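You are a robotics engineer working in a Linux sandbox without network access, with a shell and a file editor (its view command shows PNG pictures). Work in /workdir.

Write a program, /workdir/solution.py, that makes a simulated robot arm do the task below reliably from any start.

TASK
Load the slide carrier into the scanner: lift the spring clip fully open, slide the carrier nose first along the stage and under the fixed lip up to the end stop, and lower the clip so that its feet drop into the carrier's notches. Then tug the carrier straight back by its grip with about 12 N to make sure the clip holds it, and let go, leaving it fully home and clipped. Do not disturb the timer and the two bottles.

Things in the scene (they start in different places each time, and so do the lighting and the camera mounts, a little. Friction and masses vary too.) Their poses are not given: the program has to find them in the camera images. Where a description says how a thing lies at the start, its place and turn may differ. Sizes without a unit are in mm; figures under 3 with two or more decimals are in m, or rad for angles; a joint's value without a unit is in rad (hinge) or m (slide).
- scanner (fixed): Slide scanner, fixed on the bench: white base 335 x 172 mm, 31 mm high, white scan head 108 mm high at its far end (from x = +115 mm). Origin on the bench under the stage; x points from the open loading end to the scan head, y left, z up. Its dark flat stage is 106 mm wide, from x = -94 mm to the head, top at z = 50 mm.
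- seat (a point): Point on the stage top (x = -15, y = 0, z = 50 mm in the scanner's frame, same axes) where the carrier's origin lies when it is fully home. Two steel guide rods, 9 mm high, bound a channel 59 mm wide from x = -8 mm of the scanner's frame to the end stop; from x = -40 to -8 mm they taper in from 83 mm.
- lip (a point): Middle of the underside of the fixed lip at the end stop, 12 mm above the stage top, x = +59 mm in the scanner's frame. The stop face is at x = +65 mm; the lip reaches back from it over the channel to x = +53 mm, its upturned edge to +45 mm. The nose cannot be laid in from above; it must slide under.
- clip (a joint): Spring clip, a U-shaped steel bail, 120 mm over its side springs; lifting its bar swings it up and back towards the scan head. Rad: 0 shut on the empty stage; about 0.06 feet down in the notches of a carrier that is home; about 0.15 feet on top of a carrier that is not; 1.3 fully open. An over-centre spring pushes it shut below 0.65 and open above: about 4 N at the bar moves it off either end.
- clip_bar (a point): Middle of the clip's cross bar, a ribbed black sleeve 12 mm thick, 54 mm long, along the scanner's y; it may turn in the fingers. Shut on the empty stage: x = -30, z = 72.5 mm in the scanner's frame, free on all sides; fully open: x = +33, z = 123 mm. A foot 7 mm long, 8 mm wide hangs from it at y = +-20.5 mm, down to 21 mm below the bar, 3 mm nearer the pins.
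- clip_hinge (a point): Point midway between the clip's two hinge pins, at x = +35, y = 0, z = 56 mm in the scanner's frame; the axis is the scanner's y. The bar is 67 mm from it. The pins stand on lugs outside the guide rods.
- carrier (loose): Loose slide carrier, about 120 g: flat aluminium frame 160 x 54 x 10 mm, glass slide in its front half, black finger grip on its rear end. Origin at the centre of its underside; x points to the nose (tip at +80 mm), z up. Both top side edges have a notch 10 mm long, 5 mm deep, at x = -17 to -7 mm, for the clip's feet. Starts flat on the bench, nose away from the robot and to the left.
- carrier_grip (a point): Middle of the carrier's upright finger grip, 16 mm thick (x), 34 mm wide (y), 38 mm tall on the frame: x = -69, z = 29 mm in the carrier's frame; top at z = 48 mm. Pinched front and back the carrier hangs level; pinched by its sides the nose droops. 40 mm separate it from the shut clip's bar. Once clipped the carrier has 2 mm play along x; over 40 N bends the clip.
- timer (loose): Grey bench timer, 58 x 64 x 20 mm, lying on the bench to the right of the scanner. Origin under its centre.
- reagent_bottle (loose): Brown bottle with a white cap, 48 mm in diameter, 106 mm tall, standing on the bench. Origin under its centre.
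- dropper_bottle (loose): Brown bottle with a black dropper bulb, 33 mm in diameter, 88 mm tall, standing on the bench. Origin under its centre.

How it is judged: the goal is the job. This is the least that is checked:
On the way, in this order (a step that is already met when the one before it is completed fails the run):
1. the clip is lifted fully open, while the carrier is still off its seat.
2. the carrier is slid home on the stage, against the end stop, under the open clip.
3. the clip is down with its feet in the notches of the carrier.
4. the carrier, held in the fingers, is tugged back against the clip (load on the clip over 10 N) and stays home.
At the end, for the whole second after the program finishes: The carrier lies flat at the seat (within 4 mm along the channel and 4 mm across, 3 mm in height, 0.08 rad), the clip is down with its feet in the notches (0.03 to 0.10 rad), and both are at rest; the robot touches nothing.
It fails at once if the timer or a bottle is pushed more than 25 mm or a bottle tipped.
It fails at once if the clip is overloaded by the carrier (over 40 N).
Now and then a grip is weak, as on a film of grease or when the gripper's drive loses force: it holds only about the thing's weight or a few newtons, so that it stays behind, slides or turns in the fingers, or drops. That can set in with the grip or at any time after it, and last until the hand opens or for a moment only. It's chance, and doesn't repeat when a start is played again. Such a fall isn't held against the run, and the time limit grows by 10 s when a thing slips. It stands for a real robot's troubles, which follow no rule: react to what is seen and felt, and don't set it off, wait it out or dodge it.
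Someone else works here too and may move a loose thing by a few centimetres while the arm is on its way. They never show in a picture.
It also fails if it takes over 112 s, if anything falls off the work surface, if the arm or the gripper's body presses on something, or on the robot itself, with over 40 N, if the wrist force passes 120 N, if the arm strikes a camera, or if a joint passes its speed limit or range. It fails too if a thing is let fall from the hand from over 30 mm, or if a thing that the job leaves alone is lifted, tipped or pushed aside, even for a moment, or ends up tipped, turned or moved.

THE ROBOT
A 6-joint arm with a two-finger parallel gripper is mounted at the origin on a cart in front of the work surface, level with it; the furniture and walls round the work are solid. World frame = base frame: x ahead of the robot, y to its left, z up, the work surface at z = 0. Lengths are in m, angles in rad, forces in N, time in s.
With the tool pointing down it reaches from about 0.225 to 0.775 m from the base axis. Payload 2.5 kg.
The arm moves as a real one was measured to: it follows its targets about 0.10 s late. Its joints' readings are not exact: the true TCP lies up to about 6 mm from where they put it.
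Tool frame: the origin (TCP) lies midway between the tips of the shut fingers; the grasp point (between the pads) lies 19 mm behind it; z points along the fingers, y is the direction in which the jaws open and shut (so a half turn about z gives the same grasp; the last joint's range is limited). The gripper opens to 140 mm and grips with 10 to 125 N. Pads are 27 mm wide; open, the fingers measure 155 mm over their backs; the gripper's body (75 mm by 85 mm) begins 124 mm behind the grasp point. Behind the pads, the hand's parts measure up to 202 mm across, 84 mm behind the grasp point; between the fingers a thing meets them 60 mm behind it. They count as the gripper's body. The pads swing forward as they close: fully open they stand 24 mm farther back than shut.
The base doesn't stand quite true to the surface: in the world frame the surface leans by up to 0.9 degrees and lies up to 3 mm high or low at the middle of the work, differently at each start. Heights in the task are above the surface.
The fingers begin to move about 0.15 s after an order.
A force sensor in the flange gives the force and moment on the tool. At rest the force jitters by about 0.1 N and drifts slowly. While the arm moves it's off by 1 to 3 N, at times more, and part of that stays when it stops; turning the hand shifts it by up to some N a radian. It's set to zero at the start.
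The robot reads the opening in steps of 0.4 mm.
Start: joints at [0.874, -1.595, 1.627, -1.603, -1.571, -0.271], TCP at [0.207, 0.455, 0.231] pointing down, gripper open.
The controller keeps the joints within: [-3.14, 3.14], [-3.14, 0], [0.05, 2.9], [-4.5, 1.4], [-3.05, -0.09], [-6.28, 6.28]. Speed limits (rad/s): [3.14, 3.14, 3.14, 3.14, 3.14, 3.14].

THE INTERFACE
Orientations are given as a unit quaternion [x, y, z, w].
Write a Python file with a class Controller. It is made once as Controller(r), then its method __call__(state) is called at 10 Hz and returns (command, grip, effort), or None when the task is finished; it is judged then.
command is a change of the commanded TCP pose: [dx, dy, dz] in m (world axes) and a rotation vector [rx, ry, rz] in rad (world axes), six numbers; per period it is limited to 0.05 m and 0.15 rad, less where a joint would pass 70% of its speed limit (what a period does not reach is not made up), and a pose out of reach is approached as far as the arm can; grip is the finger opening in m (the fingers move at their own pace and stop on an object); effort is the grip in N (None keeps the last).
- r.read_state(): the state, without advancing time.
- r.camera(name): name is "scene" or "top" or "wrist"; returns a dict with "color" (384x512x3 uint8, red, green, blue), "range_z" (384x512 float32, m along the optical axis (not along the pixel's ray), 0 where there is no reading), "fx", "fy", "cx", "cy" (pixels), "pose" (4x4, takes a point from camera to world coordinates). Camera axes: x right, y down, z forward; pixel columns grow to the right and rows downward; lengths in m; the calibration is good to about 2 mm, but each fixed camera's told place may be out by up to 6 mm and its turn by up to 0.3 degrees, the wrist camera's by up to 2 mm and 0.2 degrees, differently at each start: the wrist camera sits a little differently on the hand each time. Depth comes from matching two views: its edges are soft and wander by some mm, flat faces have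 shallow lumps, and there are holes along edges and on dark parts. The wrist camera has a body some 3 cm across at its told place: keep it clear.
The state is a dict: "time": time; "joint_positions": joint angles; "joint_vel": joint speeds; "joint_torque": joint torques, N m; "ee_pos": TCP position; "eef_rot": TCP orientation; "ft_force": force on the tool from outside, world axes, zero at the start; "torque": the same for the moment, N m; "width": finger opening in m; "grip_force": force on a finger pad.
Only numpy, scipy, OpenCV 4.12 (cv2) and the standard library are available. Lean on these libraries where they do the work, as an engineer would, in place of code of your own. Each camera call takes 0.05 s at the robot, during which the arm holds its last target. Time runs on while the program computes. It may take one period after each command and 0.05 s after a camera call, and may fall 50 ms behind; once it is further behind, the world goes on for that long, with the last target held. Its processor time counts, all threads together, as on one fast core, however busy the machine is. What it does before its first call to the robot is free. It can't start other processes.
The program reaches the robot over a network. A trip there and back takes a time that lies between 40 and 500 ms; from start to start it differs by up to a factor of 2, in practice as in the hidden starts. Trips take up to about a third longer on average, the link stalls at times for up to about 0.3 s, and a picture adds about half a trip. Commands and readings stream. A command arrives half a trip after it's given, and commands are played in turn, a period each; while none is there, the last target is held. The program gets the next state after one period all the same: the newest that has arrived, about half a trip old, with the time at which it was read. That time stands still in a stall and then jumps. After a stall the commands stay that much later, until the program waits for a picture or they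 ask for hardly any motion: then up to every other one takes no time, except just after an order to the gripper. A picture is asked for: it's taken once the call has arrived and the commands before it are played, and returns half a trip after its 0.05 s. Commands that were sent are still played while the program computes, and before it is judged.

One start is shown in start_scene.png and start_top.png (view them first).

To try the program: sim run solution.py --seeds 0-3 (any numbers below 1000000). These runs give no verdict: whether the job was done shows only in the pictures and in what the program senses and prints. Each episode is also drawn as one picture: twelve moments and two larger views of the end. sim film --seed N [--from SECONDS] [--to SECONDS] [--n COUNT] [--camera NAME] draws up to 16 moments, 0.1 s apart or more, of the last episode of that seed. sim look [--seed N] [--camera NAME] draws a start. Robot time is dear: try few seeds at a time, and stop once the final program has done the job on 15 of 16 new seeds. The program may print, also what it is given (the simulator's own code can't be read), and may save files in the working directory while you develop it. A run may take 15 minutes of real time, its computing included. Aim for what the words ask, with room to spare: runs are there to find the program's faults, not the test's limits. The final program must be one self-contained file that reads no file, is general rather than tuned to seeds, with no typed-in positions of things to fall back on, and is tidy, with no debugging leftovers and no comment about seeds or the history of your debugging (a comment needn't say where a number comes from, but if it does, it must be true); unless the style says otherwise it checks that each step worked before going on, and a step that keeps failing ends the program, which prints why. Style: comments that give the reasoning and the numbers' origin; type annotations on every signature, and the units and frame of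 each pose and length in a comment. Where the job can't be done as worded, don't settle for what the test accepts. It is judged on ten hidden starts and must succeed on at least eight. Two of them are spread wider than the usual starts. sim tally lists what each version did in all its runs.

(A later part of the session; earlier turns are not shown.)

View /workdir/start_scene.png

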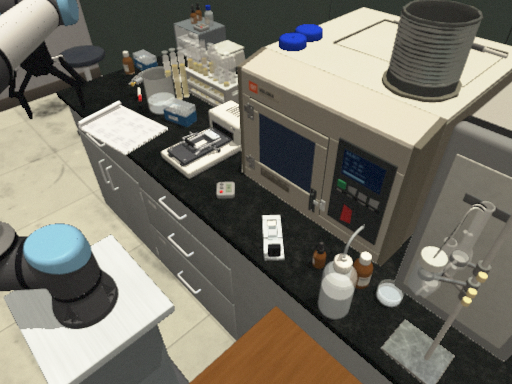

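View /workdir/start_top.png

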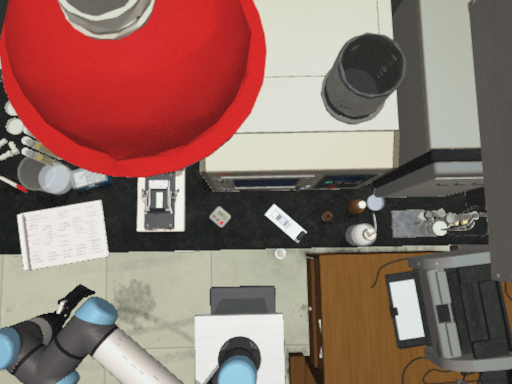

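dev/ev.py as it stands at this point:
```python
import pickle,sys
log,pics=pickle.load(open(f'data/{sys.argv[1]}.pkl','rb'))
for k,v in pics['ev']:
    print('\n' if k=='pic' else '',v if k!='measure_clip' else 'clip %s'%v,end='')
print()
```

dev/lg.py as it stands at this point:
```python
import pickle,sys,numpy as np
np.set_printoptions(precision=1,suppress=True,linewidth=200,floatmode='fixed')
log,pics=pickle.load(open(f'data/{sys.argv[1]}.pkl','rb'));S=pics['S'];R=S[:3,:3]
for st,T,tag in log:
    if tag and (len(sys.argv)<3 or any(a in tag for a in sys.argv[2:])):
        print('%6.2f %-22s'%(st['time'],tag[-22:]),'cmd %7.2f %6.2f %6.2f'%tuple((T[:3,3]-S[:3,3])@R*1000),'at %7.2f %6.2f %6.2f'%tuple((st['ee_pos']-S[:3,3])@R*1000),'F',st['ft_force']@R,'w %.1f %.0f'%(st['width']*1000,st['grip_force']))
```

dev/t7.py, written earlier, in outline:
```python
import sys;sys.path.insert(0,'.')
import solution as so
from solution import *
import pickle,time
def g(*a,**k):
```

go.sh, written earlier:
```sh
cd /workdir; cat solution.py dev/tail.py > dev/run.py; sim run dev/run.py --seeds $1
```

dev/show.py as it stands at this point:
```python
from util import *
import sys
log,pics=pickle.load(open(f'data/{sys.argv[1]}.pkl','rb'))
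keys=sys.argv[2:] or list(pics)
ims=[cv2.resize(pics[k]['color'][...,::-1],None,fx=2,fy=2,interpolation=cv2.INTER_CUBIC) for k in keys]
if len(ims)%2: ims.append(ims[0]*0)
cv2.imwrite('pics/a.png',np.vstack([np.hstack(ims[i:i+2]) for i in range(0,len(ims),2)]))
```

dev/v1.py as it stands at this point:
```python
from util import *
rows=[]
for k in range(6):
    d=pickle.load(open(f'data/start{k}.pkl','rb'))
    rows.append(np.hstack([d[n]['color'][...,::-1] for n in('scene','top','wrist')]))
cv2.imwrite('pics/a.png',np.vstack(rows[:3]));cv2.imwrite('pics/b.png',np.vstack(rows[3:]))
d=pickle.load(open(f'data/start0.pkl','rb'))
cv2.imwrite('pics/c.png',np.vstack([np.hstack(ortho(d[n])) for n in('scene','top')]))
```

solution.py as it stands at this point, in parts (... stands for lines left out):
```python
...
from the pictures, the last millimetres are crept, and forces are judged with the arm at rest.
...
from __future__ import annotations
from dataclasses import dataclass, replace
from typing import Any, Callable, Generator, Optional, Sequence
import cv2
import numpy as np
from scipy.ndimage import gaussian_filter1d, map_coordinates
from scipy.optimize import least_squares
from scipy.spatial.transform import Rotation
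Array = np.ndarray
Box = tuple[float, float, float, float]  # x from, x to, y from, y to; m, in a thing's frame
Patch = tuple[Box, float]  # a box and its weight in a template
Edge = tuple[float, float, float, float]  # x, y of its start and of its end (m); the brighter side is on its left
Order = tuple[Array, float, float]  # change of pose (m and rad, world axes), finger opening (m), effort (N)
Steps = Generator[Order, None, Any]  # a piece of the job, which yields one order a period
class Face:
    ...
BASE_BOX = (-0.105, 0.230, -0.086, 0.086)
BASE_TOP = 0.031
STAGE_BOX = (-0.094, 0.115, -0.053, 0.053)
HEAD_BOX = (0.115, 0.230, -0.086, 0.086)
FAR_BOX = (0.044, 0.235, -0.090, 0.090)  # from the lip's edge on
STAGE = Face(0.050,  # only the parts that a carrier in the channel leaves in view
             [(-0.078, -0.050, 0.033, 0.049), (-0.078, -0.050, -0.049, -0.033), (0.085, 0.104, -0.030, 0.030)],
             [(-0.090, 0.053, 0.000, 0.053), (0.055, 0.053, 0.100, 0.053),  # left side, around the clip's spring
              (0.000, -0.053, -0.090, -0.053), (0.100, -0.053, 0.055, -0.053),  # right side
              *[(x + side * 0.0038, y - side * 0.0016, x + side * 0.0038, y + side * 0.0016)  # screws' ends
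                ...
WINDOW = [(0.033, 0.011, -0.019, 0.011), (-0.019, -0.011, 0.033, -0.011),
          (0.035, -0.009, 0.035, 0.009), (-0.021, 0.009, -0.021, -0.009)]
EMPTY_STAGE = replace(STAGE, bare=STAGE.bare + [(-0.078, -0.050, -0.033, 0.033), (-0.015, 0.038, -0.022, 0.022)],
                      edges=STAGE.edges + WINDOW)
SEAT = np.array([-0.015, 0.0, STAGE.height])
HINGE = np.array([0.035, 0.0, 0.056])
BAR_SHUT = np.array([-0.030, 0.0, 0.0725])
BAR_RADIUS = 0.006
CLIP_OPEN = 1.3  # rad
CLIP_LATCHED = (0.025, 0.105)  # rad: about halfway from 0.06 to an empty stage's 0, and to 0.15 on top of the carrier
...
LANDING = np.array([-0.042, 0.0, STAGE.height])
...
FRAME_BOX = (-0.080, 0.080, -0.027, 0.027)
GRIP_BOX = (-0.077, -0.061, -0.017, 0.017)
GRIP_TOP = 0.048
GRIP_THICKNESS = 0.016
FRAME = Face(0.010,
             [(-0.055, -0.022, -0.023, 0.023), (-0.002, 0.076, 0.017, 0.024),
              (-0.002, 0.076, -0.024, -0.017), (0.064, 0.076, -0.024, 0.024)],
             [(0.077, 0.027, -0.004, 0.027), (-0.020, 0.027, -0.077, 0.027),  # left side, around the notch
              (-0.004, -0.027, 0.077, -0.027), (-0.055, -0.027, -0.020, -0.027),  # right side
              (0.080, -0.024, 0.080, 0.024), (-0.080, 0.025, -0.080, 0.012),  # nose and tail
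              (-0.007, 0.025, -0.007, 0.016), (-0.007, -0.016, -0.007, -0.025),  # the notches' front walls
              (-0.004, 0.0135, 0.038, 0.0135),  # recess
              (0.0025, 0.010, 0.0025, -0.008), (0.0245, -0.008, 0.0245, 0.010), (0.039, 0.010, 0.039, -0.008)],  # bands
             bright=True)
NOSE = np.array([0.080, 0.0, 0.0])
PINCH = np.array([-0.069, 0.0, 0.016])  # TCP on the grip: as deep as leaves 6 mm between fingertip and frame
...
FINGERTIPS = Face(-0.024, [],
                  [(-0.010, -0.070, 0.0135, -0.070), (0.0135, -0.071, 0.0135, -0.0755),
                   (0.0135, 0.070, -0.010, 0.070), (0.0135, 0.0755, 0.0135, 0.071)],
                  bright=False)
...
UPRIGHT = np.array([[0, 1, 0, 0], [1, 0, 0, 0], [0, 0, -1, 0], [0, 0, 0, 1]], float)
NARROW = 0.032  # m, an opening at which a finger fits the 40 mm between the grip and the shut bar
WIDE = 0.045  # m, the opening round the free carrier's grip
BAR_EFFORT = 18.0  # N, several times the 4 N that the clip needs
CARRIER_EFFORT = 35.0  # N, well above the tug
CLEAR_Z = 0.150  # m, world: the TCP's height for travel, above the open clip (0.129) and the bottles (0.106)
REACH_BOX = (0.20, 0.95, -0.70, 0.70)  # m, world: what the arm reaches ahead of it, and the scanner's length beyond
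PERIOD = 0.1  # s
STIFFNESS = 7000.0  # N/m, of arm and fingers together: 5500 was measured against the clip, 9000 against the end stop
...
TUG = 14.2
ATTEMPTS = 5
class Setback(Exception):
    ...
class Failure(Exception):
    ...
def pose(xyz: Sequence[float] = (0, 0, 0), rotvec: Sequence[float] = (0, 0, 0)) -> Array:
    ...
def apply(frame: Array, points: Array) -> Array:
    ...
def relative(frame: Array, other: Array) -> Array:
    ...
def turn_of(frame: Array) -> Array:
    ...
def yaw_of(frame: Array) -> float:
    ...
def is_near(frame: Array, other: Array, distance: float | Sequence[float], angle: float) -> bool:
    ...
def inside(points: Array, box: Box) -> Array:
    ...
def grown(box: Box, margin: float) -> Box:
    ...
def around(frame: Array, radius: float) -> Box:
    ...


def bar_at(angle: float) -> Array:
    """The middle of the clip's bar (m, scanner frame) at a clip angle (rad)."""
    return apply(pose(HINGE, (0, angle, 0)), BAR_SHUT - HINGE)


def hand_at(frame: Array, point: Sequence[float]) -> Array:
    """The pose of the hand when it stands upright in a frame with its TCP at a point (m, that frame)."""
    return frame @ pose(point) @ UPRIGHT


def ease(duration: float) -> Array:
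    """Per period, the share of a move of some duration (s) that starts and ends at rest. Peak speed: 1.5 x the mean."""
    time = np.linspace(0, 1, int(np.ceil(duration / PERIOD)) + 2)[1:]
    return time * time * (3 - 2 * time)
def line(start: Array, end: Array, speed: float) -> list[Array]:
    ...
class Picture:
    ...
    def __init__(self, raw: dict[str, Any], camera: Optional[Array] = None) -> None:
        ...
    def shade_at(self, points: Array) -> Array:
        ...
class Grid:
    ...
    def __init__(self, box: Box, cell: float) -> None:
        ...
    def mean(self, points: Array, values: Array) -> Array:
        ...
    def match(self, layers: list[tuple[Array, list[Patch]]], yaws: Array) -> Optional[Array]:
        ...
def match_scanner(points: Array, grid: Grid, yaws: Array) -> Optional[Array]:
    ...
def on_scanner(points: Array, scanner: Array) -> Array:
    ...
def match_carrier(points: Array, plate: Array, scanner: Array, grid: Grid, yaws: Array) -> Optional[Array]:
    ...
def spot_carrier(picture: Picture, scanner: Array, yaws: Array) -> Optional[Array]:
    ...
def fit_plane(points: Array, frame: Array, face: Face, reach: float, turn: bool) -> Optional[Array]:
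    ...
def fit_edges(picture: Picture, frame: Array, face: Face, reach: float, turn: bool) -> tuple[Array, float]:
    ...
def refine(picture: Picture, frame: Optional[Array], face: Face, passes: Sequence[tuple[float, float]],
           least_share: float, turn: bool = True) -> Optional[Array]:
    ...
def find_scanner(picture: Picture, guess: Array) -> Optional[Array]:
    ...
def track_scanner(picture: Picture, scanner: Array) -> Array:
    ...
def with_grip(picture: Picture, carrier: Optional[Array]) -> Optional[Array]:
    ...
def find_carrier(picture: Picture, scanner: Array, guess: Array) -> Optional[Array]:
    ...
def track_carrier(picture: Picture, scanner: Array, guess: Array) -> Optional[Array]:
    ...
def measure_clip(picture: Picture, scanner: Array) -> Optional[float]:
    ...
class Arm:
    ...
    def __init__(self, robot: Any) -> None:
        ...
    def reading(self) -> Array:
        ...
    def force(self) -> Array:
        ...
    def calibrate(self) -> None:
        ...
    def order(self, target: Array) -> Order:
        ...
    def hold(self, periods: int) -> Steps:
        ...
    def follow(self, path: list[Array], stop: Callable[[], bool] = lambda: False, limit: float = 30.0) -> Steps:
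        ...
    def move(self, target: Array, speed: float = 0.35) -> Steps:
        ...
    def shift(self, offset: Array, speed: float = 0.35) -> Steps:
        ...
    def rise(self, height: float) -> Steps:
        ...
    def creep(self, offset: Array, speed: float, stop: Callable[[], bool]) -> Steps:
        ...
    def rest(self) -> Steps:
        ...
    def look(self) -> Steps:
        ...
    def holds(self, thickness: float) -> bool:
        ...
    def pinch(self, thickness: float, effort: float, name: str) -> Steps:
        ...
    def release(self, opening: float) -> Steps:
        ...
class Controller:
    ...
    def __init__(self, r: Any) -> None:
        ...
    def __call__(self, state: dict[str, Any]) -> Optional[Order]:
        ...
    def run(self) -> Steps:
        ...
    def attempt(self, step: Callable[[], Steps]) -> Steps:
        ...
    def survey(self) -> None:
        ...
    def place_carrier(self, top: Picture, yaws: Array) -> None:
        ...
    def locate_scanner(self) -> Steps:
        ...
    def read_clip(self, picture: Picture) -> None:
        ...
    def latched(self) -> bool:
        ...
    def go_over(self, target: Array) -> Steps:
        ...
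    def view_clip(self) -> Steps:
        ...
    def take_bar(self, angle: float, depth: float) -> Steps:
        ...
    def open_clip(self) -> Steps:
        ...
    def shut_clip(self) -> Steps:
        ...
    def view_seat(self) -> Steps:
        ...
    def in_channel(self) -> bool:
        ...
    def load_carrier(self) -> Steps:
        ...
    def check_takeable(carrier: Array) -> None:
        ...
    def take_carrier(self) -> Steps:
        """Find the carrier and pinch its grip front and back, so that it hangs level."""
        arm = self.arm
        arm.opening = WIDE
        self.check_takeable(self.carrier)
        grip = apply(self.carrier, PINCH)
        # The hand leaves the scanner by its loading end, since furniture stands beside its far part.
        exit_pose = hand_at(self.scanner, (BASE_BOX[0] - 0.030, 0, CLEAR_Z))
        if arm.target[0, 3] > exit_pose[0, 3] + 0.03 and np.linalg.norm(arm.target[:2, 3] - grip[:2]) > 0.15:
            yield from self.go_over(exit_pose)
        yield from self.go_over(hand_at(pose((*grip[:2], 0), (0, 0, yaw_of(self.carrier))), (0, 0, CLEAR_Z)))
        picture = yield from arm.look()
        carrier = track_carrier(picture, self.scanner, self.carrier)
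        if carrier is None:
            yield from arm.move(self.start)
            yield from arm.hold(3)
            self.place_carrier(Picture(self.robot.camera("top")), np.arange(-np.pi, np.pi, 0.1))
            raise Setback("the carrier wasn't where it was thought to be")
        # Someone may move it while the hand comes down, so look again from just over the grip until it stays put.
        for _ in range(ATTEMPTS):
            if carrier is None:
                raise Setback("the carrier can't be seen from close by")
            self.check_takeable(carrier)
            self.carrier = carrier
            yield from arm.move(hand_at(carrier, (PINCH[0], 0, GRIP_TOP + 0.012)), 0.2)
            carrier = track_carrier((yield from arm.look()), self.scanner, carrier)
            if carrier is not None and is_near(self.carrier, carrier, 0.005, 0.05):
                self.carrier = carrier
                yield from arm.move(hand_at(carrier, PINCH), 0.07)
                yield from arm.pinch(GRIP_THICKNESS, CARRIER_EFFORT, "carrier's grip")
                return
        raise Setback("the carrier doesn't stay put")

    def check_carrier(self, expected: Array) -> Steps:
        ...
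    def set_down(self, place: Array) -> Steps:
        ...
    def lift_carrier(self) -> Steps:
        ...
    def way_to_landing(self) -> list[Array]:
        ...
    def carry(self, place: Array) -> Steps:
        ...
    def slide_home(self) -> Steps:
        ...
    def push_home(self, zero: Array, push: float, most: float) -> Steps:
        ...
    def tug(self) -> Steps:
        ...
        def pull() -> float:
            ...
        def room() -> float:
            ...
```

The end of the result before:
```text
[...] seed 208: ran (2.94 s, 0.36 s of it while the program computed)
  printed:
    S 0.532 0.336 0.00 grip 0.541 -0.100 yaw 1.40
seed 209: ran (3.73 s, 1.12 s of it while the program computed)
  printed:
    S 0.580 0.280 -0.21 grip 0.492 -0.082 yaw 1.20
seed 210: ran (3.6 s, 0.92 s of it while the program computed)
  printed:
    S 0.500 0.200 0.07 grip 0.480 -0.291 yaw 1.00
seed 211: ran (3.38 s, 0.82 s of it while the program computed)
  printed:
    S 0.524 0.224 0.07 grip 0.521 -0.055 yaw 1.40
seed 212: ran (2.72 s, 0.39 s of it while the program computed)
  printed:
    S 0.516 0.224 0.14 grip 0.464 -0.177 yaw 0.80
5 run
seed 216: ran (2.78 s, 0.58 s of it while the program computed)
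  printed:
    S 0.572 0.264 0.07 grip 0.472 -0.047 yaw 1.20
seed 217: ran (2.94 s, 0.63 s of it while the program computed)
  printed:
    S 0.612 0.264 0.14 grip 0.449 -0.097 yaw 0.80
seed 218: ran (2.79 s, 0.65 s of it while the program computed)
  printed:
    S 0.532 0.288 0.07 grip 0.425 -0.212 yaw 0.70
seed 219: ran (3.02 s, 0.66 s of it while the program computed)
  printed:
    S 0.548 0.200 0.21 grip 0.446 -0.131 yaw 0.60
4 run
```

```bash
cd /workdir; python3 - <<'E'
s=open('solution.py').read()
def rep(a,b):
    global s
    assert s.count(a)==1,a
    s=s.replace(a,b)
rep('''def hand_at(frame: Array, point: Sequence[float]) -> Array:
    """The pose of the hand when it stands upright in a frame with its TCP at a point (m, that frame)."""
    return frame @ pose(point) @ UPRIGHT
''','''def hand_at(frame: Array, point: Sequence[float], lean: float = 0.0) -> Array:
    """The pose of the hand with its TCP at a point (m) of a frame, leaning (rad) from upright to the frame's left."""
    return frame @ pose(point, (-lean, 0, 0)) @ UPRIGHT
''')
rep('''        yield from self.go_over(hand_at(pose((*grip[:2], 0), (0, 0, yaw_of(self.carrier))), (0, 0, CLEAR_Z)))
''','''        # A carrier that lies across the bench may have its grip within the hand's half-width of the furniture
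        # behind. Leaning 0.2 rad about the jaws' axis takes the hand's body 30 mm away and keeps the pads flat.
        lean = float(np.clip(0.5 * (yaw_of(self.carrier) - 0.8), 0.0, 0.2))
        yield from self.go_over(hand_at(pose((*grip[:2], 0), (0, 0, yaw_of(self.carrier))), (0, 0, CLEAR_Z), lean))
''')
rep("(PINCH[0], 0, GRIP_TOP + 0.012)), 0.2)","(PINCH[0], 0, GRIP_TOP + 0.012), lean), 0.2)")
rep("                yield from arm.move(hand_at(carrier, PINCH), 0.07)","                dip = 0.0135 * np.sin(lean)  # m, of the corner of a pad 27 mm wide\n                yield from arm.move(hand_at(carrier, PINCH + (0, 0, dip), lean), 0.07)")
open('solution.py','w').write(s)
E
sh dev/go.sh 208; sh dev/go.sh 210-211; sh dev/go.sh 219; sh dev/go.sh 103-104
```

```text
seed 208: ran (67.42 s, 1.48 s of it while the program computed)
  peaks (forces smoothed over 0.04 s; joint_speed as a share of its limit): {'wrist_N': 21.14, 'joint_speed': 0.5}
  printed:
    26.8 s, load_carrier: the carrier couldn't be carried safely and was set down.
    Tugged with 14.7 N.
    Done: the carrier is home and clipped, and it held the tug.
    log r520_340 yaw 0.04 corr [-1.5  1.   0.2] lag 0.47
    end [ 0.1  0.9 -0.1] [0.002 0.001 0.003] clip [-0.005, 1.295, 0.05, 0.05]
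    {'locate_scanner': 3, 'open_clip': 13, 'take_carrier': 4, 'lift_carrier': 5, 'carry': 5, 'release': 20, 'slide_home': 17, 'shut_clip': 9, 'tug': 21, '': 0}
seed 208 drawn, picture: /workdir/pics/film_66_208.png
1 run
seed 210: ran (61.73 s, 1.82 s of it while the program computed)
  peaks (forces smoothed over 0.04 s; joint_speed as a share of its limit): {'wrist_N': 22.99, 'joint_speed': 0.5}; upsets: ['carrier was moved 23 mm at 15.3 s']
  printed:
    Tugged with 14.8 N.
    Done: the carrier is home and clipped, and it held the tug.
    log r498_215 yaw 0.07 corr [-1.8 -0.2 -0. ] lag 0.67
    end [-0.4  1.  -0. ] [-0.002  0.001  0.003] clip [-0.005, 1.3, 0.055, 0.055]
    {'locate_scanner': 2, 'open_clip': 10, 'take_carrier': 3, 'lift_carrier': 4, 'carry': 3, 'slide_home': 20, 'release': 13, 'shut_clip': 8, 'tug': 21, '': 0}
seed 211: ran (61.33 s, 1.7 s of it while the program computed)
  peaks (forces smoothed over 0.04 s; joint_speed as a share of its limit): {'wrist_N': 22.59, 'joint_speed': 0.49}; upsets: ['carrier was moved 22 mm at 14.6 s']
  printed:
    Tugged with 14.6 N.
    Done: the carrier is home and clipped, and it held the tug.
    log r524_231 yaw 0.07 corr [-0.4  1.3  0.3] lag 0.47
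    end [0.5 1.9 0.1] [0.    0.    0.002] clip [-0.005, 1.31, 0.05, 0.05]
    {'locate_scanner': 2, 'open_clip': 15, 'take_carrier': 18, 'lift_carrier': 6, 'carry': 3, 'slide_home': 19, 'release': 2, 'shut_clip': 9, 'tug': 23, '': 0}
seed 210 drawn, picture: /workdir/pics/film_68_210.png
seed 211 drawn, picture: /workdir/pics/film_68_211.png
2 run
seed 219: ran (56.29 s, 1.4 s of it while the program computed)
  peaks (forces smoothed over 0.04 s; joint_speed as a share of its limit): {'wrist_N': 20.48, 'joint_speed': 0.39}; upsets: ['carrier was moved 19 mm at 13.5 s']
  printed:
    Tugged with 14.7 N.
    Done: the carrier is home and clipped, and it held the tug.
    log r546_201 yaw 0.20 corr [-0.9  0.3  0.1] lag 0.35
    end [0.  0.5 0.1] [ 0.004 -0.001  0.   ] clip [-0.005, 1.295, 0.05, 0.05]
    {'locate_scanner': 3, 'open_clip': 20, 'take_carrier': 3, 'lift_carrier': 4, 'carry': 2, 'slide_home': 18, 'release': 0, 'shut_clip': 9, 'tug': 20, '': 0}
seed 219 drawn, picture: /workdir/pics/film_69_219.png
1 run
seed 103: ran (58.81 s, 1.79 s of it while the program computed)
  peaks (forces smoothed over 0.04 s; joint_speed as a share of its limit): {'wrist_N': 18.54, 'joint_speed': 0.34}; upsets: ['carrier was moved 18 mm at 14.3 s']
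  printed:
    Tugged with 14.8 N.
    Done: the carrier is home and clipped, and it held the tug.
    log r565_279 yaw 0.15 corr [-1.6 -0.2 -0. ] lag 0.30
    end [ 0.   1.  -0.1] [0.005 0.001 0.001] clip [-0.0, 1.295, 0.05, 0.05]
    {'locate_scanner': 2, 'open_clip': 16, 'take_carrier': 2, 'lift_carrier': 4, 'carry': 3, 'slide_home': 18, 'release': 0, 'shut_clip': 9, 'tug': 18, '': 0}
seed 104: ran (57.88 s, 1.58 s of it while the program computed)
  peaks (forces smoothed over 0.04 s; joint_speed as a share of its limit): {'wrist_N': 18.4, 'joint_speed': 0.49}
  printed:
    Tugged with 14.8 N.
    Done: the carrier is home and clipped, and it held the tug.
    log r524_326 yaw -0.11 corr [-0.2 -0.2 -0. ] lag 0.32
    end [-0.2  1.7 -0.1] [ 0.002 -0.001  0.007] clip [-0.005, 1.295, 0.05, 0.05]
    {'locate_scanner': 2, 'open_clip': 12, 'take_carrier': 3, 'lift_carrier': 4, 'carry': 4, 'slide_home': 15, 'release': 0, 'shut_clip': 9, 'tug': 18, '': 0}
seed 103 drawn, picture: /workdir/pics/film_71_103.png
seed 104 drawn, picture: /workdir/pics/film_71_104.png
2 run
```

```bash
cd /workdir; python3 dev/ev.py r520_340 | sed -n 7,13p; python3 dev/lg.py r520_340 .carry | awk 'NR%4==0'; python3 dev/lg.py r524_231 take_carrier lift | awk 'NR%3==0'; cat > dev/t13.py <<'E'
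from t7 import *
log,pics=pickle.load(open('data/r520_340.pkl','rb'));S=pics['S']
for k in('6','7','8'):
    c=pics[k];p=Picture(c,c['pose']@pics['corr']);T=pose(c['st']['ee_pos'],Rotation.from_quat(c['st']['eef_rot']).as_rotvec())
    C=track_carrier(p,S,T@UPRIGHT@pose((0,0,0),(.2,0,0))@pose(-PINCH-(0,0,.0027 if k!='6' else .044)));print(k,desc(T,C),None if C is None else (turn_of(relative(T@UPRIGHT,C))*1000),sh);sh.clear()
E
python3 dev/t13.py;  python3 dev/show.py r520_340 7 8; cp pics/a.png pics/b.png;  python3 dev/show.py r524_231 5 6; python3 -c "
import cv2,numpy as np;cv2.imwrite('pics/a.png',np.vstack([cv2.imread('pics/b.png'),cv2.imread('pics/a.png')]))"
```

View /workdir/pics/a.png

```text
 (5, 15.7, 'load_carrier.take_carrier.look.rest') 0.4 0.83 0.84
 (6, 17.4, 'load_carrier.take_carrier.look.rest') 0.97 0.95 0.92
 (7, 20.8, 'load_carrier.lift_carrier.check_carrier.look.rest') 0.95 0.97 0.97
 (8, 25.4, 'load_carrier.carry.check_carrier.look.rest') 0.84 0.85 0.85 0.68 0.83 0.85 0.85 0.26 0.41
 (9, 29.4, 'load_carrier.take_carrier.look.rest') 0.88 0.85 0.86
 (10, 30.8, 'load_carrier.take_carrier.look.rest') 0.85 0.9 0.89
 (11, 33.5, 'load_carrier.slide_home.check_carrier.look.rest') 0.77 0.81 0.89 0.5 0.49
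 21.04 load_carrier.carry     cmd  -14.41 -390.87  71.66 at  -12.73 -439.22  63.80 F [ 3.5  3.2 -1.1] w 14.7 36
 21.45 load_carrier.carry     cmd  -17.50 -307.61  84.92 at  -14.00 -402.69  69.59 F [ 3.3  2.8 -1.2] w 14.7 36
 21.88 load_carrier.carry     cmd  -19.70 -277.29  89.59 at  -16.96 -322.82  82.35 F [ 3.7  1.8 -0.6] w 14.7 36
 22.24 load_carrier.carry     cmd  -42.37 -256.18  89.35 at  -18.74 -279.39  89.27 F [ 3.6  3.2 -0.8] w 14.7 36
 22.64 load_carrier.carry     cmd  -81.15 -206.32  88.99 at  -33.28 -265.29  89.26 F [ 4.0  1.9 -0.2] w 14.7 36
 23.08 load_carrier.carry     cmd -115.92 -133.12  88.73 at  -73.11 -218.14  88.84 F [ 4.2  0.9 -0.5] w 14.7 36
 23.46 load_carrier.carry     cmd -133.32 -57.35  88.70 at -107.90 -153.56  88.63 F [ 2.2  0.0 -0.1] w 14.7 36
 23.88 load_carrier.carry     cmd -136.29  -7.39  88.78 at -130.74 -73.20  88.64 F [ 2.9 -0.6 -0.9] w 14.7 36
 24.28 load_carrier.carry     cmd -127.38  -0.09  88.80 at -136.24 -14.72  88.64 F [ 1.5 -1.0 -1.5] w 14.7 36
 24.67 heck_carrier.look.rest cmd -111.18  -0.09  88.80 at -132.84  -0.16  88.68 F [ 0.7 -0.4 -0.8] w 14.7 36
 25.88 carrier.carry.set_down cmd -111.09   0.26  86.60 at -111.29  -0.13  88.66 F [ 0.7 -0.4 -0.8] w 14.7 36
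 26.29 carrier.carry.set_down cmd -110.57   2.12  75.12 at -111.21   0.16  87.09 F [ 0.8 -0.2 -0.8] w 14.7 36
 26.70 carrier.carry.set_down cmd -110.24   3.32  67.69 at -110.75   1.86  76.47 F [ 0.9 -0.7  0.0] w 14.7 36
 12.22 e_carrier.go_over.move cmd    7.18  -0.00 152.57 at   33.51  -0.01 153.05 F [ 0.1  0.8 -0.5] w 32.1 0
 12.52 e_carrier.go_over.move cmd  -50.74  -0.00 151.52 at   26.99  -0.04 152.83 F [0.7 0.9 1.0] w 44.6 0
 12.77 e_carrier.go_over.move cmd -108.67  -0.00 150.48 at   -6.60  -0.02 152.33 F [0.4 1.1 0.1] w 45.0 0
 13.13 e_carrier.go_over.move cmd -135.00  -0.00 150.00 at  -71.98   0.03 151.29 F [-0.4  0.6 -0.0] w 45.0 0
 13.43 e_carrier.go_over.move cmd -129.42 -14.41 150.25 at -120.94   0.05 150.41 F [0.5 0.8 0.3] w 45.0 0
 13.71 e_carrier.go_over.move cmd -114.92 -51.87 150.89 at -134.22  -1.63 150.13 F [0.8 1.6 0.4] w 45.0 0
 14.03 e_carrier.go_over.move cmd  -94.84 -103.73 151.78 at -125.04 -25.51 150.45 F [0.3 2.1 0.2] w 45.0 0
 14.31 e_carrier.go_over.move cmd  -72.52 -161.36 152.76 at -109.87 -64.48 151.11 F [-0.2  2.5  0.2] w 45.0 0
 14.62 e_carrier.go_over.move cmd  -51.32 -216.11 153.70 at  -87.67 -121.60 152.09 F [-1.4  1.5  0.1] w 45.0 0
 14.92 e_carrier.go_over.move cmd  -34.59 -259.33 154.44 at  -66.06 -177.48 153.03 F [-1.0  2.9 -0.9] w 45.0 0
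 15.22 e_carrier.go_over.move cmd  -25.66 -282.38 154.84 at  -45.45 -230.94 153.94 F [-1.8  2.4 -0.3] w 45.0 0
 15.53 take_carrier.look.rest cmd  -25.00 -284.09 154.87 at  -30.70 -269.40 154.57 F [-2.0  2.1  0.3] w 45.0 0
 16.62 rier.take_carrier.move cmd  -22.31 -282.84 142.92 at  -25.01 -284.10 154.87 F [-1.9  2.1 -0.1] w 45.0 0
 16.94 rier.take_carrier.move cmd  -12.55 -278.30  99.68 at  -24.26 -283.85 152.17 F [-2.5  1.7  0.7] w 45.0 0
 17.24 rier.take_carrier.move cmd   -4.37 -274.50  63.46 at  -17.14 -280.65 121.09 F [-2.8  1.2  0.8] w 45.0 0
 17.52 take_carrier.look.rest cmd   -3.64 -274.16  60.21 at   -8.62 -276.56  82.52 F [-2.7  1.5 -0.6] w 45.0 0
 18.39 rier.take_carrier.move cmd   -3.63 -274.21  55.95 at   -3.64 -274.17  60.22 F [-2.3  1.9  0.2] w 45.0 0
 18.68 rier.take_carrier.move cmd   -3.59 -274.41  39.71 at   -3.61 -274.18  59.66 F [-2.2  2.2  0.3] w 45.0 0
 18.96 rier.take_carrier.move cmd   -3.55 -274.62  23.47 at   -3.53 -274.30  52.66 F [-1.6  1.5  1.2] w 45.0 0
 19.28 ier.take_carrier.pinch cmd   -3.54 -274.67  19.20 at   -3.57 -274.50  34.05 F [-1.6  1.8  0.7] w 45.0 0
 19.56 ier.take_carrier.pinch cmd   -3.54 -274.67  19.20 at   -3.59 -274.63  21.44 F [-2.0  2.1 -0.1] w 45.0 0
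 19.87 ier.take_carrier.pinch cmd   -3.54 -274.67  19.20 at   -3.54 -274.68  19.20 F [-2.0  1.8  0.5] w 42.7 0
 20.19 d_carrier.lift_carrier cmd   -3.67 -274.60  26.23 at   -3.40 -274.73  19.36 F [-1.5  1.8  1.6] w 14.7 36
 20.48 d_carrier.lift_carrier cmd   -7.76 -274.11  49.91 at   -3.56 -274.66  19.44 F [-1.8  1.9 -1.0] w 14.7 36
 20.77 d_carrier.lift_carrier cmd  -16.09 -273.39  64.03 at   -4.40 -274.43  31.63 F [-2.4  1.9 -1.7] w 14.7 36
 21.09 heck_carrier.look.rest cmd  -16.09 -273.39  64.03 at  -11.31 -273.82  56.78 F [-1.5  1.4 -1.2] w 14.7 36
6 [11.7 68.8 58.4] [-2115.0 -2120.4   209.2] [197.2   0.2  -2.5] [0.97, 0.95, 0.92]
7 [ 3.7 69.1 18.4] [-2115.1 -2115.1   210.7] [200.4   1.9   0.0] [0.95, 0.97, 0.97]
8 None None [0.84, 0.85, 0.85, 0.71, 0.83, 0.85, 0.85]
```

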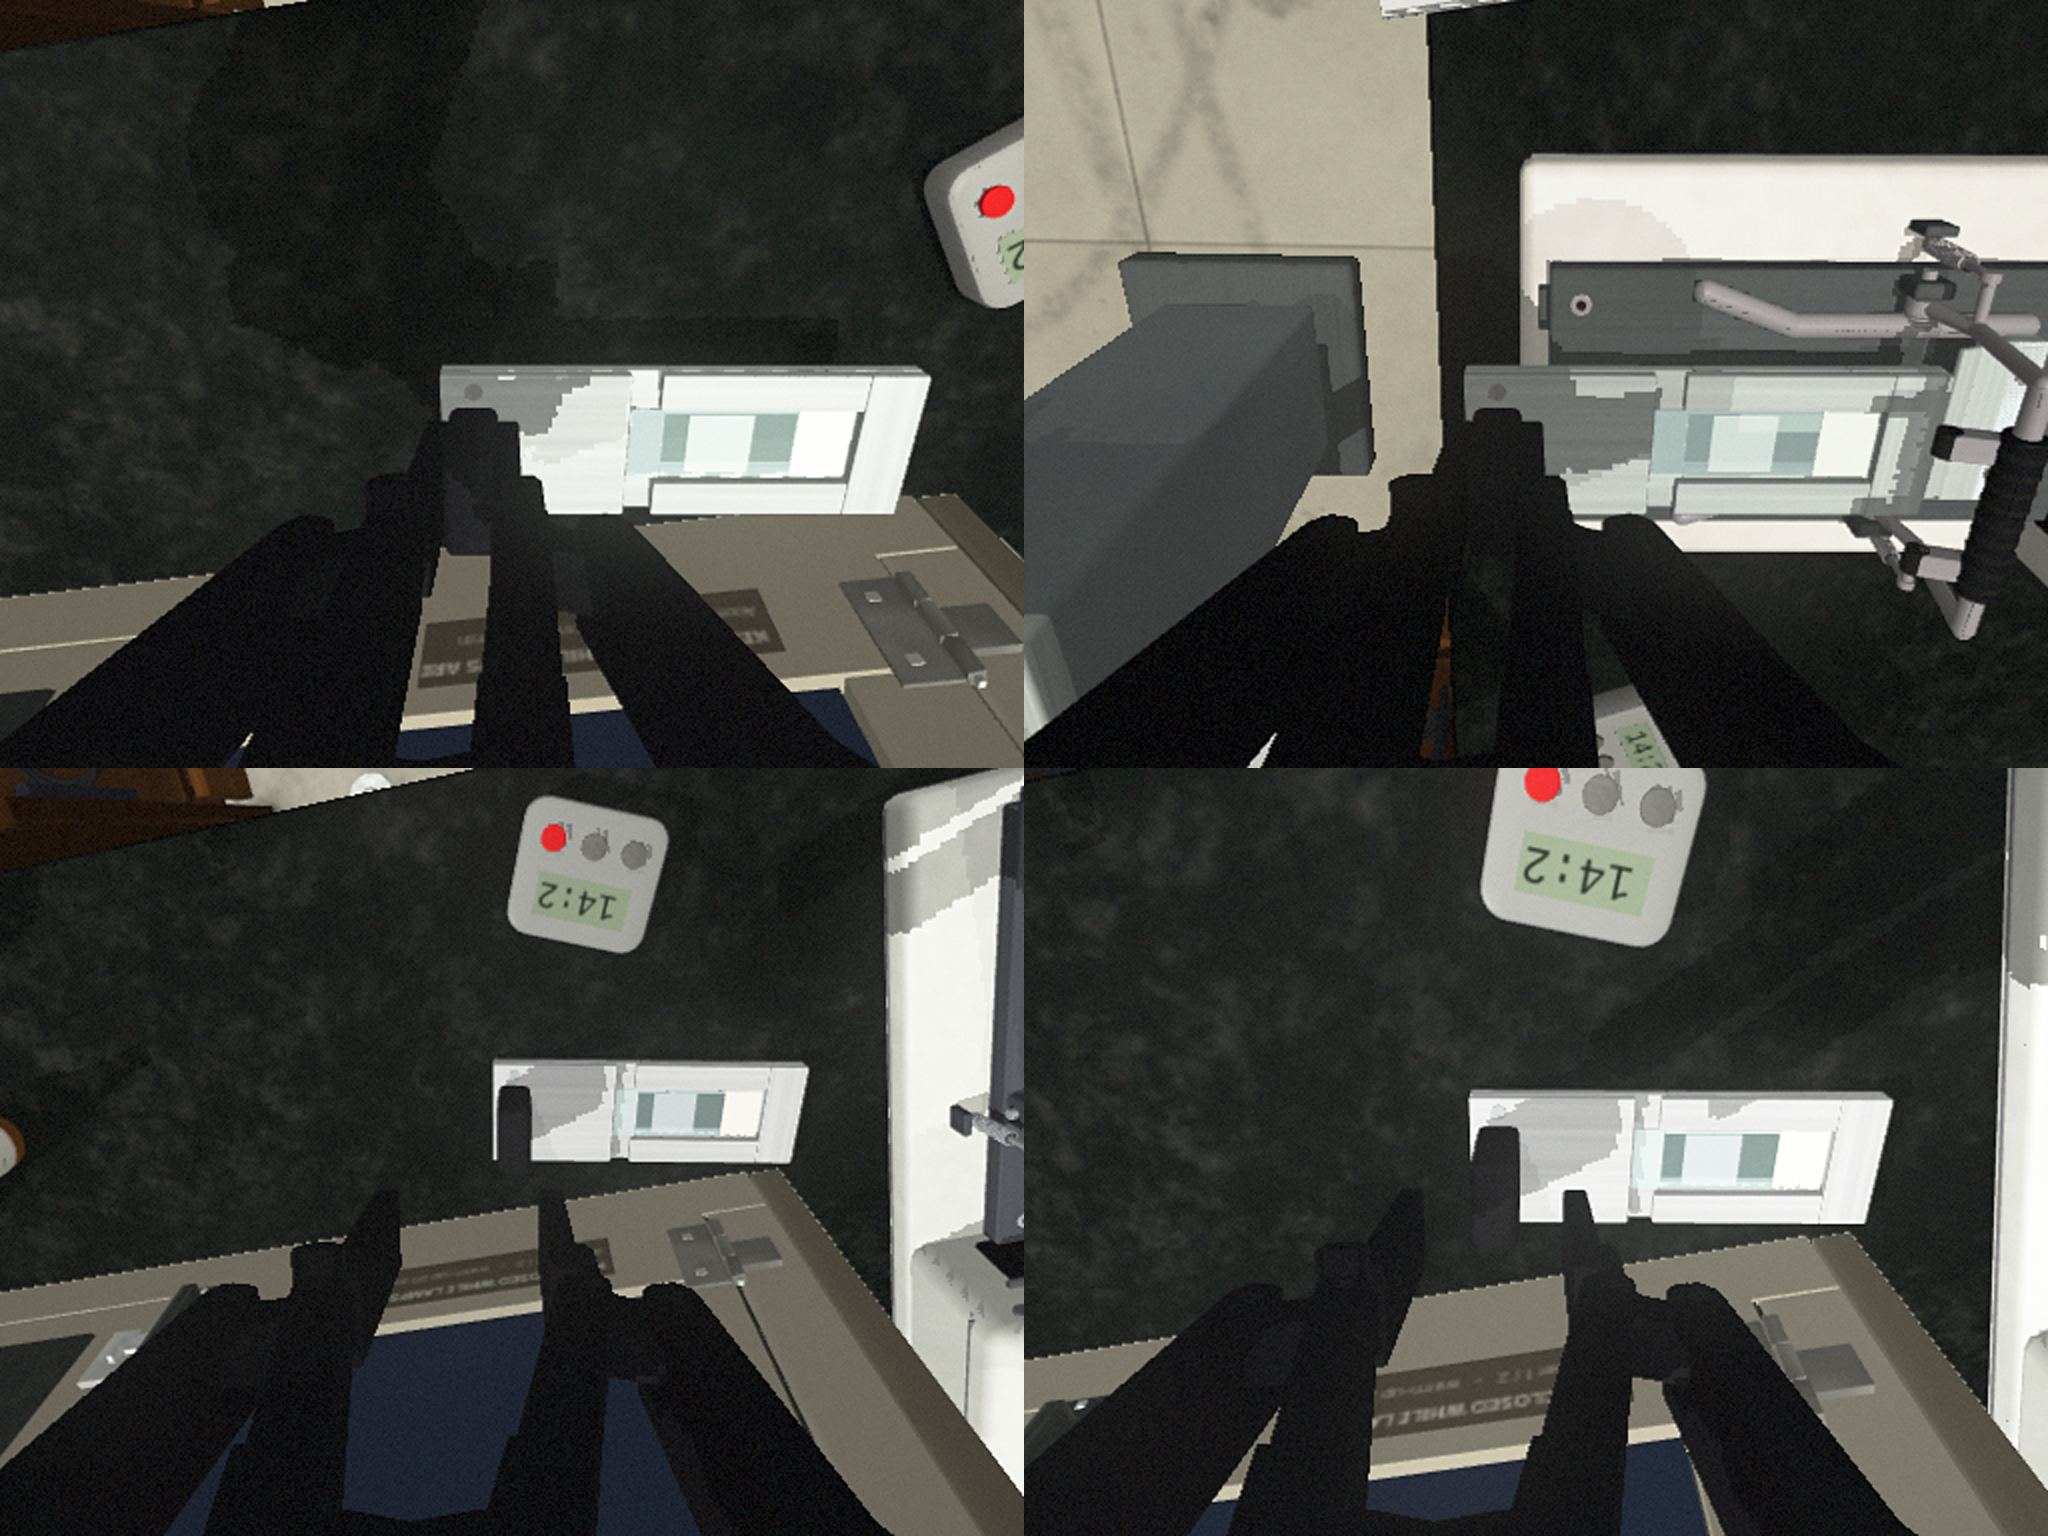

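```bash
cd /workdir; python3 dev/lg.py r524_231 take_carrier | tail -5; cat > dev/t14.py <<'E'
from t7 import *
import glob,re
R=[]
for f in sorted(glob.glob('data/r*.pkl'))[:8]:
    log,pics=pickle.load(open(f,'rb'));S=pics['S']
    for k,c in pics.items():
        if k.isdigit() and re.search('view_|locate',c['tag']):
            p=Picture(c,c['pose']@pics['corr']);s=track_scanner(p,S);a=measure_clip(p,s)
            if a is None: continue
            L=apply(np.linalg.inv(s),p.points);L=L[(abs(L[:,1])>.03)&(abs(L[:,1])<.038)];d=np.linalg.norm(L[:,::2]-bar_at(a)[::2],axis=1);d=d[d<.007];R.append((np.median(d)*1000,len(d)))
print(np.array(R).T)
E
python3 dev/t14.py
```

```text
 19.56 ier.take_carrier.pinch cmd   -3.54 -274.67  19.20 at   -3.59 -274.63  21.44 F [-2.0  2.1 -0.1] w 45.0 0
 19.66 ier.take_carrier.pinch cmd   -3.54 -274.67  19.20 at   -3.60 -274.65  19.64 F [-1.8  1.8  0.2] w 45.0 0
 19.78 ier.take_carrier.pinch cmd   -3.54 -274.67  19.20 at   -3.57 -274.67  19.20 F [-2.0  1.5  0.6] w 45.0 0
 19.87 ier.take_carrier.pinch cmd   -3.54 -274.67  19.20 at   -3.54 -274.68  19.20 F [-2.0  1.8  0.5] w 42.7 0
 19.98 ier.take_carrier.pinch cmd   -3.54 -274.67  19.20 at   -3.52 -274.67  19.22 F [-6.5  4.1 17.1] w 14.7 29
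[[  3.0   2.8   3.3   3.5   3.3   3.1   3.8   3.6   3.2   3.4   3.0   3.2   3.3   3.1   3.7   3.6   3.3   2.8   3.2   3.2   3.7   3.3   3.4   3.6   3.3   3.4   3.3   3.2   3.3   3.3   3.2   3.4
    3.8]
 [142.0 143.0 163.0 162.0 155.0 160.0 172.0 171.0 148.0 154.0 136.0 151.0 157.0 154.0 152.0 146.0 151.0 146.0 148.0 148.0 164.0 173.0 154.0 165.0 145.0 129.0 158.0 141.0 150.0 162.0 152.0 183.0
  178.0]]
```

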